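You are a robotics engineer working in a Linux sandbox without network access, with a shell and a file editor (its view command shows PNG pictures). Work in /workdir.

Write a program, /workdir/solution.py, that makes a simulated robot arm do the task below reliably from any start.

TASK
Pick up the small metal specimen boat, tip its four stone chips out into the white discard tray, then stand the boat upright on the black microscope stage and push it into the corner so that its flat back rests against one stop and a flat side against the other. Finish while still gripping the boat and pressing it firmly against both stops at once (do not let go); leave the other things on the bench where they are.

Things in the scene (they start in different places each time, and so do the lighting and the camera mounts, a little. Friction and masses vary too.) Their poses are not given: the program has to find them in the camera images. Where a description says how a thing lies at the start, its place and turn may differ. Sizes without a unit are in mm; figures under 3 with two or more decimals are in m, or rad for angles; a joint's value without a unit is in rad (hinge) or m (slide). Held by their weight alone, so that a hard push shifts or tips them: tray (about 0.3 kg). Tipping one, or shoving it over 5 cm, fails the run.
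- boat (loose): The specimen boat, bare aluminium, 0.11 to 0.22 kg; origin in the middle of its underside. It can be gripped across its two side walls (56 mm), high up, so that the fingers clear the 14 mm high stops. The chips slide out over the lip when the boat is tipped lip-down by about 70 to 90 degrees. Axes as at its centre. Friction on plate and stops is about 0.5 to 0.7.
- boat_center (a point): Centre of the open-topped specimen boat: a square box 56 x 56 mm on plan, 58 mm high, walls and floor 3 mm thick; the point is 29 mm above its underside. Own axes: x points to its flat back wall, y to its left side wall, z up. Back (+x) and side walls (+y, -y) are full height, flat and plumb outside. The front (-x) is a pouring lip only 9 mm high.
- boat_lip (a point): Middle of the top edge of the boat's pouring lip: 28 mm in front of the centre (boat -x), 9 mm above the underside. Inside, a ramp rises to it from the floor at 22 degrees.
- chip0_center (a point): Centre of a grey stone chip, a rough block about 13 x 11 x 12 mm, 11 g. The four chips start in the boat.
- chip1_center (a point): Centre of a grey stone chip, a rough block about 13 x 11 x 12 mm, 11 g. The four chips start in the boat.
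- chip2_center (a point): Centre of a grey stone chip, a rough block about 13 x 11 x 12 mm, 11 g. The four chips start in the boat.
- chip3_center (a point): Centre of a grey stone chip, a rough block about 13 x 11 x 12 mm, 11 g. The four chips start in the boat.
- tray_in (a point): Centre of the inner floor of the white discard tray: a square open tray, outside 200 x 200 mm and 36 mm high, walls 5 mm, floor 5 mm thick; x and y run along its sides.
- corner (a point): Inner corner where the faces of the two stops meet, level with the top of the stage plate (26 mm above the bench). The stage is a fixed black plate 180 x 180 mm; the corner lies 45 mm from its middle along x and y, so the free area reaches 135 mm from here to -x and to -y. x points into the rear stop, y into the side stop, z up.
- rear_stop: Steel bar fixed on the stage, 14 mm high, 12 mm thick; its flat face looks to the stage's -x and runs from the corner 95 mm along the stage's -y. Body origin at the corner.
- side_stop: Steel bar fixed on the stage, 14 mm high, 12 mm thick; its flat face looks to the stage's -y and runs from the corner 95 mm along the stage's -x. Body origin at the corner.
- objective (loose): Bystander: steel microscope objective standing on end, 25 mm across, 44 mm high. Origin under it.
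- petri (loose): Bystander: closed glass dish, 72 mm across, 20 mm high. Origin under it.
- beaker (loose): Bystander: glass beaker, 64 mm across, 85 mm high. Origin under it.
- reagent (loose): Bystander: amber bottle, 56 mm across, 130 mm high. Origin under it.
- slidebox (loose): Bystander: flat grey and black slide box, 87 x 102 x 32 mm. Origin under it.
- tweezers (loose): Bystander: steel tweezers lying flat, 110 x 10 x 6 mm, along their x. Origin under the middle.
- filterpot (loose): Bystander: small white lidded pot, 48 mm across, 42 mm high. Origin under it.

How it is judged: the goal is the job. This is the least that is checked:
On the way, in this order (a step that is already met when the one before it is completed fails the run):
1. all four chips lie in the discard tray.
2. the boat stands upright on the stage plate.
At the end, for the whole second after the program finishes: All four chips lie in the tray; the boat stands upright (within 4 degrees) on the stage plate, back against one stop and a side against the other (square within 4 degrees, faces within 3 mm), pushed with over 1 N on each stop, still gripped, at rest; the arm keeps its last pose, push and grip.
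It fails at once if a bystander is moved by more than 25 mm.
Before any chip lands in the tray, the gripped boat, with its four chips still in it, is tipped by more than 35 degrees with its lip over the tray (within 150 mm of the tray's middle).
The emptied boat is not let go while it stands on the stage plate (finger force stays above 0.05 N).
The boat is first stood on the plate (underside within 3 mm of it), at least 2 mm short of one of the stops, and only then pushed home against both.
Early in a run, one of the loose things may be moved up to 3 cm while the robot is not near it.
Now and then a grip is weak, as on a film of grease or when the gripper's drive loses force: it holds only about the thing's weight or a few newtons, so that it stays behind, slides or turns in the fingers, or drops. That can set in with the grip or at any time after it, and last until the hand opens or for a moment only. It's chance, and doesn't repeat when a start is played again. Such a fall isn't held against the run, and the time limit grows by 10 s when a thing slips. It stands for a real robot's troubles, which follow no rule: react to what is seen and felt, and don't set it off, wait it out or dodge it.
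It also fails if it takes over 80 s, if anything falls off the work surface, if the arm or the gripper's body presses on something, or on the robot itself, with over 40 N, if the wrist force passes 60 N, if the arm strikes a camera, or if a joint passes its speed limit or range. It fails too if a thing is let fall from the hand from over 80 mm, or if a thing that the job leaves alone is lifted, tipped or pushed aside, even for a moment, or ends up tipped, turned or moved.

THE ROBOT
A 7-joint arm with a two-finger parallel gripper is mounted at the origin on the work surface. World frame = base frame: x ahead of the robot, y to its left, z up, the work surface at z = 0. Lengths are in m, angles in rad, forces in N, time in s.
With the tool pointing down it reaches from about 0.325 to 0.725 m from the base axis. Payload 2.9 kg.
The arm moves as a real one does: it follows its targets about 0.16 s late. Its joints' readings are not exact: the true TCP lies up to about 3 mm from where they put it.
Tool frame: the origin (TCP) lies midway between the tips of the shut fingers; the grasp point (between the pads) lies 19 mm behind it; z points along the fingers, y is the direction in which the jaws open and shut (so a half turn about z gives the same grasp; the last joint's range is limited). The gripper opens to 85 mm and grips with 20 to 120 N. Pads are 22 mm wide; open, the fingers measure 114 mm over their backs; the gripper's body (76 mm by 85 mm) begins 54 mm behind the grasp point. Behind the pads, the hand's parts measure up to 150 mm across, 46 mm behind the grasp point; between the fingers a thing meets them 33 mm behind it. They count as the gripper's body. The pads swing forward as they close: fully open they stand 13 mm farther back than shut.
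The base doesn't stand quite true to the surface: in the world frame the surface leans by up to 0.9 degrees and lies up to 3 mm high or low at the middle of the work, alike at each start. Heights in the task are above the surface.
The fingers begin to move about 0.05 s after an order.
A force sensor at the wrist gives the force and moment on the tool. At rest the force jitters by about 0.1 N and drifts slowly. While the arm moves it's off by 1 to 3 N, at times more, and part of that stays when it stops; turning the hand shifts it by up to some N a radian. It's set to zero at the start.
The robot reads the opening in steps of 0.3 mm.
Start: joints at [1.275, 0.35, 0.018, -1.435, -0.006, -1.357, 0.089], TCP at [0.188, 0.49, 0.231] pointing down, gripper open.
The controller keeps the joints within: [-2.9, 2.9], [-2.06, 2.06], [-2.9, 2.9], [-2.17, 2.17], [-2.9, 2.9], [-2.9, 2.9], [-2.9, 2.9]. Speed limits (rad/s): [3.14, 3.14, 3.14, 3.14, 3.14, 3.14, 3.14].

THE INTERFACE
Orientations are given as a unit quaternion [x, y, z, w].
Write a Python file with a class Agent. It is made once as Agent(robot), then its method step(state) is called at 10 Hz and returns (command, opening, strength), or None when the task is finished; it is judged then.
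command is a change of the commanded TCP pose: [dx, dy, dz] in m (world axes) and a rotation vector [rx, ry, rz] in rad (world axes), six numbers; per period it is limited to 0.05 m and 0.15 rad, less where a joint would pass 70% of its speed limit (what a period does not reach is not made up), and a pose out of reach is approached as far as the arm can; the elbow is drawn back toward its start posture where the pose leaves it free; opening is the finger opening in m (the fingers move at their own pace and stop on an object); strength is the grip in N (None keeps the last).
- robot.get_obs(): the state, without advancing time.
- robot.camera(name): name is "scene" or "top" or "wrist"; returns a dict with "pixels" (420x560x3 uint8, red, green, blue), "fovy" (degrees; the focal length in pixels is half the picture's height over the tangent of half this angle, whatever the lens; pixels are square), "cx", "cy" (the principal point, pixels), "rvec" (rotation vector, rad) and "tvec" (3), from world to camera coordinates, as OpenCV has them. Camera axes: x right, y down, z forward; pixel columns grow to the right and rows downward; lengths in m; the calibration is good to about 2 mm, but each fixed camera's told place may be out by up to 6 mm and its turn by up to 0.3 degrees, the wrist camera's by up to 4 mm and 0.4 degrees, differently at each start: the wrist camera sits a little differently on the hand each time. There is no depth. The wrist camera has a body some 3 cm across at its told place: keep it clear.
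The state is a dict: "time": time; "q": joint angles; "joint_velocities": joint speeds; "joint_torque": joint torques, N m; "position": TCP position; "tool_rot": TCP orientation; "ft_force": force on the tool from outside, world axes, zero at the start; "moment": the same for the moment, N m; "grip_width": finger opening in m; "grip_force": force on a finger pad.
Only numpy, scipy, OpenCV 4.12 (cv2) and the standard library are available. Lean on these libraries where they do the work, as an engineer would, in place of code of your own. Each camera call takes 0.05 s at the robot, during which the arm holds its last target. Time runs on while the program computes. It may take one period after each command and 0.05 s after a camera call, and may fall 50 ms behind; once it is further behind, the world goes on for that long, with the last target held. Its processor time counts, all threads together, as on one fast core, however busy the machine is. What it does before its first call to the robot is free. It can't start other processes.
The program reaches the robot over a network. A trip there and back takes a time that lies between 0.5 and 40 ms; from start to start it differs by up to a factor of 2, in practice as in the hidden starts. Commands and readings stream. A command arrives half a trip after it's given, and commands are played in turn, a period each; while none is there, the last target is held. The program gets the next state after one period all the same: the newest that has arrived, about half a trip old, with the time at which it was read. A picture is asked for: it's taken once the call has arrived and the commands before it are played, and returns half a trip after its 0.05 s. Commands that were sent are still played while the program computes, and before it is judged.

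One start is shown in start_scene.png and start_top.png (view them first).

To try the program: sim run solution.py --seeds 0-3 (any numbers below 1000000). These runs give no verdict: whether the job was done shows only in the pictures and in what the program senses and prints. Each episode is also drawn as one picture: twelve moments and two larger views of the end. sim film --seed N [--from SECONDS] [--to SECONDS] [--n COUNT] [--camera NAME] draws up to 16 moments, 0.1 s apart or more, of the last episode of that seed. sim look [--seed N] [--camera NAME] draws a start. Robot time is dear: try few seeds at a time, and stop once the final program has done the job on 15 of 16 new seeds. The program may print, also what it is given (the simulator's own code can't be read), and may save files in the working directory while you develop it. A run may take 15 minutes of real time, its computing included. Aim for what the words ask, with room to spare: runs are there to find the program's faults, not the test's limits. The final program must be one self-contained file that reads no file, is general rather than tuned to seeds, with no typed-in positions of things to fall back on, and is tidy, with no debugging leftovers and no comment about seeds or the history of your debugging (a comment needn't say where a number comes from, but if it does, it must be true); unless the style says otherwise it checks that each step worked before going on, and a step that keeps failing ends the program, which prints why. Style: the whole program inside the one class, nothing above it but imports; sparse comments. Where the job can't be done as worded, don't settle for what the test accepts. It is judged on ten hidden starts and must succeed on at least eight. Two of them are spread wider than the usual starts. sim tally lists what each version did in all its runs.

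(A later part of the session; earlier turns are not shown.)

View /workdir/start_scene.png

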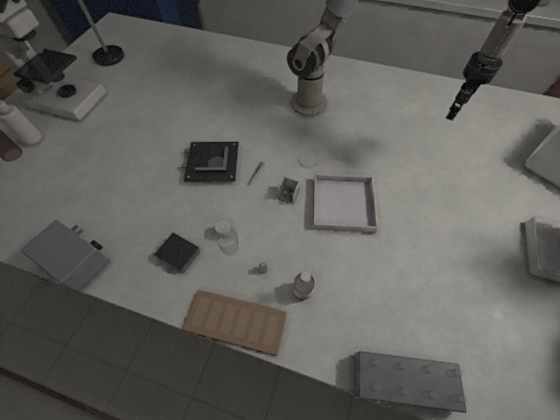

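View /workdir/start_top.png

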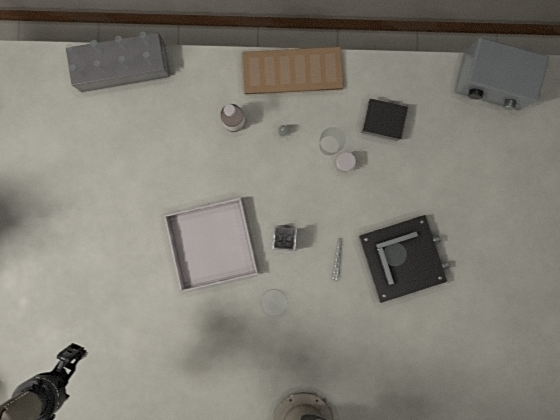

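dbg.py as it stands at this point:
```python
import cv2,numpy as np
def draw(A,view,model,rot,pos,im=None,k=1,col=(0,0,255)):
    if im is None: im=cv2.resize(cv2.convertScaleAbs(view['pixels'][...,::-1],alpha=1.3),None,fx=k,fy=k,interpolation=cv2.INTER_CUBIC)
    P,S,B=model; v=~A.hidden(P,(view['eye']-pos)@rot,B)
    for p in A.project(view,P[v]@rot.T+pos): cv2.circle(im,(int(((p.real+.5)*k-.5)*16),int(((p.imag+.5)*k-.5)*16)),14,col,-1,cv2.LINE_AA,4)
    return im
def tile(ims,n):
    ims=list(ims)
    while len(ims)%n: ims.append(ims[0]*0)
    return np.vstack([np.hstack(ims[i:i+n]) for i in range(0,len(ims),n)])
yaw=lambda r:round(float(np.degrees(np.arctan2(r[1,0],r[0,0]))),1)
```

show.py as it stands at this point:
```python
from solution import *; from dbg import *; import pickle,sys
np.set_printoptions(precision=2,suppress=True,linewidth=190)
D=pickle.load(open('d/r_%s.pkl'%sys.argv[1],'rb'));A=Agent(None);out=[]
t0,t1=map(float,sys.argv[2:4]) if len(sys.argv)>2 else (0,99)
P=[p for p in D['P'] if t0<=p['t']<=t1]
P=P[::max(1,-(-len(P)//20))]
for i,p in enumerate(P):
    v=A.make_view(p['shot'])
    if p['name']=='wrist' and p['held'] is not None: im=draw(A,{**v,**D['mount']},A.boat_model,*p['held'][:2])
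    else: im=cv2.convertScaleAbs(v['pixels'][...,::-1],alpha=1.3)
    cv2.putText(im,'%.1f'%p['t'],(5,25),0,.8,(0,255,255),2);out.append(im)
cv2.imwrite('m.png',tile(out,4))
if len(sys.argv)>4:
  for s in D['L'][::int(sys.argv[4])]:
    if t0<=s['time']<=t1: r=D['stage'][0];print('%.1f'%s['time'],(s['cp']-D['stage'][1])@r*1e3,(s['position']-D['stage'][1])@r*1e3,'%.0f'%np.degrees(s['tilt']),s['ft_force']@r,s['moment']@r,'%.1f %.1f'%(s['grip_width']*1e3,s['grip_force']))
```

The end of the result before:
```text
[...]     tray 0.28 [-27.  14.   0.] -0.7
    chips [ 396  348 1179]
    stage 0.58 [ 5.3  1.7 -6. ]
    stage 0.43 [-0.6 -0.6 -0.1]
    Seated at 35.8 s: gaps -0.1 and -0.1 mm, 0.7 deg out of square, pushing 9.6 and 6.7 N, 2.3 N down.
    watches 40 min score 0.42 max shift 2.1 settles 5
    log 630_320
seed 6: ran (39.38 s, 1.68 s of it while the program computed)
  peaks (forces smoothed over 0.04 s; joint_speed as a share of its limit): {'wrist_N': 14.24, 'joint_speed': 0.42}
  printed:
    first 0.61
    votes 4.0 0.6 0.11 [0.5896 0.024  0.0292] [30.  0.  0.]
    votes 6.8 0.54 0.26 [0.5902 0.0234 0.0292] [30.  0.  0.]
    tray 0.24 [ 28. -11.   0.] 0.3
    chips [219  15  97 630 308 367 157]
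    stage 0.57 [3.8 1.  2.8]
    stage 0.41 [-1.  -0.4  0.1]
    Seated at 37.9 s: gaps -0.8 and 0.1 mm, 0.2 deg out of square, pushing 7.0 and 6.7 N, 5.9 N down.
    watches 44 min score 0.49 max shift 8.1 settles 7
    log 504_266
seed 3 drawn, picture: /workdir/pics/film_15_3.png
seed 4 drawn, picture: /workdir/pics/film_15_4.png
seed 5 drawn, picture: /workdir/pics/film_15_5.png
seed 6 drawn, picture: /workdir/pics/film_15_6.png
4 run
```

```bash
cd /workdir; sed -n '/seed 4: /,/seed 5: /p' o.txt | head -60; python3 show.py 566_294 14 36 2 | head -70; cp m.png m2.png; cat > plans.py <<'E'
from dbg import *; import pickle,sys
out=[]
for k in sys.argv[1:]:
    D=pickle.load(open('d/r_%s.pkl'%k,'rb'))
    if D['plan'] is None: continue
    im=cv2.cvtColor(cv2.resize((D['plan']*200).clip(0,255).astype(np.uint8),None,fx=2,fy=2),cv2.COLOR_GRAY2BGR)
    cv2.drawContours(im,cv2.findContours(cv2.resize(D['dark'],None,fx=2,fy=2,interpolation=0),0,1)[0],-1,(0,0,255));out.append(im)
cv2.imwrite('m.png',tile(out,4))
E
python3 plans.py 494_292 566_294 630_320 504_266
```

View /workdir/m2.png

View /workdir/m.png

View /workdir/pics/film_15_4.png

```text
seed 4: ran (64.49 s, 3.62 s of it while the program computed)
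  peaks (forces smoothed over 0.04 s; joint_speed as a share of its limit): {'wrist_N': 23.03, 'joint_speed': 0.65}
  printed:
    first 0.64
    votes 3.9 0.66 0.13 [ 0.5018 -0.0234  0.0214] [110.   0.   0.]
    settle 7.4 [-2.1 -1.8 -3.2] [ 0.06  0.02 -0.25]
    settle 7.8 [-0.2 -0.3 -0. ] [-0.04 -0.01  0.05]
    votes 7.8 0.59 0.35 [ 0.5009 -0.0225  0.0236] [110.   0.   0.]
    settle 8.5 [ 0.4 -0.2  0.3] [-0.06 -0.04  0.09]
    held 11.0 0.35 -1.1 [-0.9 -0.1  6.5] 0.6
    held 11.0 0.35 -1.1 [-1.  -0.1  6.2] 0.6
    held 11.9 0.41 -2.7 [-0.9 -0.1  1.1] 8.3
    held 12.6 0.46 -2.4 [-0.8 -0.1  1. ] 8.6
    held 13.3 0.50 -2.5 [-0.9 -0.1  0.9] 8.6
    held 13.9 0.51 -2.1 [-0.6 -0.1  1.6] 7.9
    tray 0.26 [ 26. -11.   0.] -0.3
    held 14.7 0.54 -2.2 [-0.6 -0.1  1.7] 7.9
    held 15.4 0.53 -2.5 [-0.9 -0.1  1.5] 7.7
    held 16.1 0.47 -2.2 [-0.8 -0.1  1.2] 8.1
    held 16.7 0.46 -2.0 [-1.3 -0.1  1. ] 7.4
    held 17.4 0.48 51.9 [-32.1  -0.1 -30.7] 78.1
    Slip at 17.4 s: the boat shifted in the fingers.
    held 17.4 0.50 52.1 [-31.8  -0.1 -30.4] None
    held 18.2 0.47 49.2 [-31.4  -0.1 -27.6] None
    held 18.8 0.46 51.2 [-31.8  -0.1 -29.4] None
    held 19.5 0.47 50.1 [-32.6  -0.1 -31. ] None
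    held 20.2 0.44 49.3 [-36.4  -0.1 -34.5] None
    held 20.8 0.44 49.2 [-36.6  -0.1 -35.7] None
    held 21.5 0.50 51.2 [-37.3  -0.1 -36.9] None
    held 22.2 0.51 51.5 [-37.5  -0.1 -37.5] None
    held 22.8 0.48 51.3 [-35.8  -0.1 -35.2] None
    held 23.5 0.49 52.2 [-28.5  -0.1 -25.9] None
    held 24.2 0.50 52.7 [-29.1  -0.1 -27.8] None
    held 24.8 0.49 51.7 [-29.9  -0.1 -28. ] None
    held 25.0 0.46 51.4 [-29.4  -0.1 -27.2] None
    held 25.7 0.50 51.7 [-29.8  -0.1 -28.1] None
    first 0.67
    votes 29.8 0.72 0.0 [ 0.4968 -0.0204  0.0232] [-102.    0.    0.]
    settle 34.2 [ 3.8 -2.5  0.1] [ 2.02 -1.24 -0.55]
    settle 34.8 [-0.2  0.3  1.1] [ 0.14 -0.02 -0.11]
    votes 34.8 0.53 0.1 [ 0.4946 -0.0232  0.0262] [-102.    0.    0.]
    settle 35.7 [-0.  -0.2  0. ] [-0.07  0.   -0.09]
    held 37.7 0.49 0.5 [ 0.1 -0.1  5.4] 0.4
    held 38.2 0.46 0.3 [ 0.  -0.1  5.4] 0.2
    held 38.9 0.46 0.4 [ 0.1 -0.1  5.7] 0.1
    held 39.5 0.46 0.0 [ 0.2 -0.1  4.9] 1.5
    held 40.2 0.45 0.6 [ 0.1 -0.1  5.1] 0.9
    held 40.9 0.43 0.2 [ 0.4 -0.1  5.8] 0.6
    held 41.6 0.51 0.7 [ 0.2 -0.1  5.3] 0.8
    held 42.2 0.48 0.1 [ 0.3 -0.1  5.3] 1.1
    tray 0.23 [ 2. -1.  0.] 0.5
    held 43.0 0.46 0.7 [ 0.2 -0.1  5.5] 0.7
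    held 43.7 0.46 0.4 [ 0.2 -0.1  5.5] 0.5
    held 44.4 0.42 0.0 [ 0.3 -0.1  5.4] 0.9
    held 45.1 0.42 0.5 [-0.3 -0.1  5.2] 0.6
    held 45.8 0.48 0.4 [-0.2 -0.1  5.2] 0.5
    held 46.4 0.45 0.4 [-0.3 -0.1  5.8] 1.1
    held 47.1 0.47 0.3 [-0.4 -0.1  5.9] 1.6
    held 47.8 0.45 0.3 [-0.4 -0.1  5.5] 1.1
    held 48.4 0.43 0.3 [-0.2 -0.1  5.1] 0.5
14.3 [-148.5  -567.81   63.04] [-166.58 -554.47   65.28] 0 [-0.31  0.7  -1.82] [0.03 0.04 0.  ] 54.6 108.9
14.5 [-141.97 -572.1    62.37] [-155.41 -562.21   63.73] 0 [-0.16 -0.03 -1.2 ] [0.01 0.01 0.  ] 54.6 108.9
14.7 [-139.46 -571.31   62.61] [-143.85 -570.28   61.92] 2 [ 0.25  0.4  -2.21] [-0.01  0.   -0.01] 54.6 108.9
15.0 [-134.57 -569.77   63.05] [-140.53 -571.59   60.61] 5 [-0.17  0.7  -1.26] [ 0.03  0.04 -0.01] 54.6 108.9
15.2 [-127.59 -567.57   63.59] [-136.01 -570.72   60.32] 9 [-0.34  0.28 -2.43] [ 0.    0.08 -0.01] 54.6 108.9
15.4 [-118.87 -564.83   64.09] [-130.62 -567.79   62.26] 15 [ 0.35  0.3  -1.62] [-0.03  0.15 -0.01] 54.6 108.9
15.7 [-108.83 -561.67   62.69] [-120.91 -564.62   63.39] 22 [-0.08  0.37 -1.83] [-0.06  0.25 -0.01] 54.6 108.9
15.8 [ -97.9  -558.23   55.52] [-108.1  -557.45   62.64] 29 [ 0.15  0.65 -1.32] [-0.05  0.29  0.02] 54.6 108.9
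16.1 [ -91.41 -556.19   47.24] [ -99.88 -556.02   56.51] 38 [-1.09  0.25 -2.25] [-0.14  0.44 -0.01] 54.6 108.9
16.3 [ -95.98 -557.63   43.14] [ -96.08 -559.67   52.08] 46 [-0.63  0.01 -1.59] [-0.15  0.6  -0.01] 54.6 109.1
16.5 [-100.72 -559.12   43.94] [ -94.87 -556.15   46.82] 55 [-0.01  0.47 -1.93] [-0.17  0.65  0.02] 54.6 109.1
16.7 [-105.35 -560.57   44.69] [-101.43 -561.87   44.49] 63 [ 0.11  0.26 -2.6 ] [-0.2   0.77  0.01] 54.6 109.0
17.0 [-109.62 -561.92   51.74] [-108.12 -565.82   44.05] 70 [-0.29  0.12 -1.61] [-0.25  0.87 -0.02] 54.6 109.0
17.2 [-113.35 -563.09   57.53] [-109.24 -562.97   47.34] 77 [ 0.04  0.52 -2.09] [-0.29  0.94 -0.04] 54.6 109.2
17.4 [-114.96 -563.6    64.79] [-117.02 -567.74   51.95] 80 [ 0.17  0.19 -1.63] [-0.28  0.97 -0.01] 54.6 109.2
17.8 [-114.96 -563.6    87.08] [-116.   -562.98   61.8 ] 80 [ 0.54 -0.   -1.29] [-0.25  0.89 -0.02] 54.6 111.0
18.0 [-114.96 -563.6   109.37] [-114.57 -564.28   76.8 ] 80 [ 0.19  0.4  -2.19] [-0.28  0.94 -0.01] 54.6 110.9
18.2 [-114.96 -563.6   112.69] [-114.34 -564.49  101.63] 80 [ 0.07 -0.28 -1.12] [-0.26  0.88 -0.02] 54.6 110.8
18.4 [-114.96 -563.6   111.71] [-113.65 -562.66  113.01] 78 [ 0.08  0.16 -1.59] [-0.26  0.91 -0.02] 54.6 110.8
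18.6 [-114.96 -563.6   109.77] [-115.46 -563.89  113.72] 73 [ 0.02  0.44 -1.77] [-0.26  0.91 -0.02] 54.6 110.8
18.8 [-114.96 -563.6   106.95] [-115.65 -562.52  109.98] 67 [-0.04  0.47 -2.12] [-0.26  0.89 -0.02] 54.6 110.7
19.1 [-114.96 -563.6   103.35] [-113.76 -558.26  105.67] 58 [-0.07  0.34 -2.43] [-0.26  0.86  0.01] 54.6 110.7
19.3 [-114.96 -563.6    99.1 ] [-116.12 -560.48  101.65] 49 [ 0.09 -0.25 -1.62] [-0.24  0.81 -0.02] 54.6 110.7
19.5 [-114.96 -563.6    94.35] [-115.94 -559.46   97.09] 38 [-0.56  0.41 -1.56] [-0.22  0.71 -0.  ] 54.6 110.6
19.8 [-114.96 -563.6    89.28] [-112.54 -555.52   92.25] 26 [-0.49  0.65 -1.76] [-0.15  0.61  0.02] 54.6 110.6
20.0 [-114.96 -563.6    84.07] [-116.66 -560.06   90.25] 14 [-0.03  0.13 -1.31] [-0.11  0.45  0.01] 54.6 110.6
20.2 [-114.96 -563.6    78.91] [-114.45 -558.86   88.42] 2 [ 0.03  0.18 -0.63] [-0.07  0.29  0.01] 54.6 110.6
20.4 [-114.96 -563.6    73.98] [-106.55 -550.99   83.46] -9 [ 0.43  0.31 -1.33] [-0.02  0.11 -0.02] 54.6 110.6
20.6 [-114.96 -563.6    69.46] [-111.6  -558.07   77.81] -19 [-1.33 -0.04 -0.85] [-0.03  0.05 -0.  ] 54.6 110.6
20.8 [-114.96 -563.6    65.51] [-108.96 -556.64   72.25] -28 [-0.07  0.55 -1.16] [ 0.08 -0.23  0.01] 54.6 110.6
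21.1 [-114.96 -563.6    62.29] [-106.08 -554.22   67.9 ] -36 [-0.35  0.73 -0.98] [ 0.15 -0.36  0.01] 54.6 110.6
21.3 [-114.96 -563.6    59.9 ] [-109.62 -561.33   65.13] -41 [ 0.19  0.39 -1.19] [ 0.15 -0.44  0.01] 54.6 110.6
21.5 [-114.96 -563.6    58.43] [-104.09 -557.34   61.81] -45 [-0.45  1.   -1.21] [ 0.18 -0.53 -0.  ] 54.6 110.6
21.8 [-114.96 -563.6    57.93] [-106.94 -553.93   60.87] -46 [ 0.05  0.58 -0.74] [ 0.2  -0.54 -0.01] 54.6 110.6
22.0 [-117.59 -559.39   57.97] [-112.86 -557.83   59.91] -46 [-0.36 -0.22 -1.05] [ 0.17 -0.58  0.04] 54.6 110.6
22.2 [-125.1  -547.17   58.09] [-114.19 -554.37   60.6 ] -46 [ 0.62  0.54 -1.45] [ 0.21 -0.62  0.01] 54.6 110.6
22.4 [-136.39 -528.06   58.27] [-122.47 -545.52   60.54] -46 [ 0.82  0.98 -2.5 ] [ 0.2  -0.68  0.01] 54.6 110.6
22.6 [-149.85 -503.74   58.51] [-132.74 -527.83   52.97] -46 [ 1.22  1.04 -1.16] [ 0.11 -0.67 -0.01] 54.6 110.7
22.8 [-163.66 -476.25   58.8 ] [-148.82 -508.53   56.6 ] -46 [-0.58 -0.58 -0.45] [-0.13 -0.56  0.1 ] 54.6 110.6
23.1 [-176.08 -447.71   59.13] [-158.73 -476.78   58.37] -46 [-0.18  0.45 -1.54] [-0.17 -0.62  0.  ] 54.6 110.6
23.3 [-185.78 -420.05   59.47] [-170.02 -450.44   59.31] -46 [ 0.51  0.56 -1.36] [-0.3  -0.53 -0.  ] 54.6 110.6
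23.5 [-192.01 -394.85   59.82] [-182.38 -426.15   60.07] -46 [ 0.32  0.25 -1.26] [-0.43 -0.44 -0.01] 54.6 110.6
23.8 [-194.72 -373.18   60.14] [-191.08 -399.38   60.58] -46 [ 0.77 -0.24 -1.23] [-0.56 -0.29 -0.03] 54.6 110.6
24.0 [-194.49 -355.62   60.43] [-194.18 -378.37   60.5 ] -46 [-0.12 -0.25 -1.54] [-0.6  -0.12 -0.  ] 54.6 110.6
24.2 [-192.36 -342.32   60.68] [-196.93 -358.02   57.5 ] -46 [ 1.08  0.87 -1.51] [-0.64  0.01 -0.03] 54.6 110.6
24.4 [-189.6  -333.14   60.86] [-195.64 -341.74   57.37] -46 [ 0.43  0.06 -1.79] [-0.63  0.16 -0.02] 54.6 110.6
24.6 [-187.39 -327.79   60.97] [-193.18 -331.93   57.73] -46 [ 0.02  0.49 -1.25] [-0.6   0.22 -0.01] 54.6 110.6
24.8 [-186.56 -326.04   61.01] [-190.85 -325.09   57.91] -46 [ 0.07  0.16 -1.16] [-0.57  0.3  -0.  ] 54.6 110.6
25.2 [-185.32 -324.04   50.28] [-189.72 -321.82   58.85] -46 [ 0.39  0.24 -1.44] [-0.56  0.34 -0.02] 54.6 110.6
25.4 [-182.56 -319.56   26.16] [-187.94 -321.24   56.36] -46 [ 0.2   0.19 -0.64] [-0.52  0.33 -0.02] 54.6 110.6
25.6 [-180.34 -315.96    6.81] [-185.85 -318.21   35.97] -46 [ 0.43 -0.38 -1.69] [-0.56  0.34 -0.02] 54.6 110.6
25.8 [-180.02 -315.44    3.99] [-183.47 -312.9     9.88] -46 [ 0.11  0.03 -1.74] [-0.54  0.33 -0.02] 54.6 110.6
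26.0 [-180.02 -315.44    2.79] [-183.17 -311.46    6.75] -46 [ 0.27 -2.8  13.24] [ 0.56 -0.69 -0.21] 54.6 111.7
26.2 [-180.02 -315.44    2.79] [-183.31 -312.11    4.5 ] -46 [-0.3  -0.92  0.43] [-0.48  0.26 -0.04] 58.2 0.0
26.4 [-180.02 -315.44    2.79] [-182.43 -311.92    1.03] -46 [ 0.08  0.27 -0.11] [-0.39  0.24 -0.02] 71.9 0.0
26.6 [-180.02 -315.44   12.45] [-182.44 -311.8     1.55] -46 [-0.03  0.44  0.12] [-0.36  0.25 -0.03] 71.9 0.0
26.8 [-180.02 -315.44   69.03] [-183.55 -310.86    5.57] -46 [ 0.1   0.4  -1.83] [-0.43  0.29 -0.01] 71.9 0.0
27.0 [-180.02 -315.44  104.  ] [-182.72 -311.15   46.95] -46 [ 0.14  0.47 -0.02] [-0.37  0.23 -0.02] 71.9 0.0
27.2 [-179.72 -314.29  104.34] [-182.55 -311.45   89.95] -45 [-0.08  0.53  1.28] [-0.33  0.22 -0.02] 71.9 0.0
27.4 [-178.86 -310.92  105.34] [-184.03 -311.11  101.31] -43 [-0.99  0.33 -0.3 ] [-0.38  0.3   0.03] 71.9 0.0
27.6 [-177.48 -305.56  106.93] [-182.87 -310.11  107.4 ] -39 [-1.26 -0.24  0.11] [-0.38  0.23  0.  ] 71.9 0.0
27.8 [-175.69 -298.58  109.  ] [-181.18 -305.33  108.3 ] -34 [-0.27 -0.29  0.55] [-0.38  0.15 -0.  ] 71.9 0.0
28.0 [-173.61 -290.45  111.41] [-178.92 -298.84  109.94] -29 [-0.16  0.37 -0.35] [-0.34  0.08 -0.02] 71.9 0.0
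28.2 [-171.37 -281.72  114.  ] [-177.01 -291.22  112.19] -23 [0.12 0.66 0.31] [-0.31 -0.01 -0.01] 71.9 0.0
28.4 [-169.13 -272.99  116.59] [-174.71 -282.67  114.62] -17 [0.8  0.88 0.13] [-0.23 -0.06 -0.01] 71.9 0.0
28.6 [-167.04 -264.86  119.  ] [-172.1  -273.61  116.84] -11 [0.05 0.31 1.13] [-0.15 -0.1  -0.01] 71.9 0.0
28.8 [-165.25 -257.88  121.07] [-170.29 -264.51  119.4 ] -7 [ 0.35  0.8  -0.13] [-0.07 -0.08 -0.  ] 71.9 0.0
29.0 [-163.88 -252.52  122.66] [-168.89 -256.25  121.61] -3 [-0.13  0.88  0.35] [-0.02 -0.06 -0.  ] 71.9 0.0
29.2 [-163.01 -249.15  123.66] [-167.35 -250.25  123.26] -1 [-0.2  -0.04 -0.68] [ 0.02 -0.03 -0.  ] 71.9 0.0
29.4 [-162.72 -248.    124.  ] [-166.32 -246.18  124.43] 0 [0.24 0.95 0.33] [ 0.04  0.01 -0.  ] 71.9 0.0
Exception ignored on flushing sys.stdout:
BrokenPipeError: [Errno 32] Broken pipe
```

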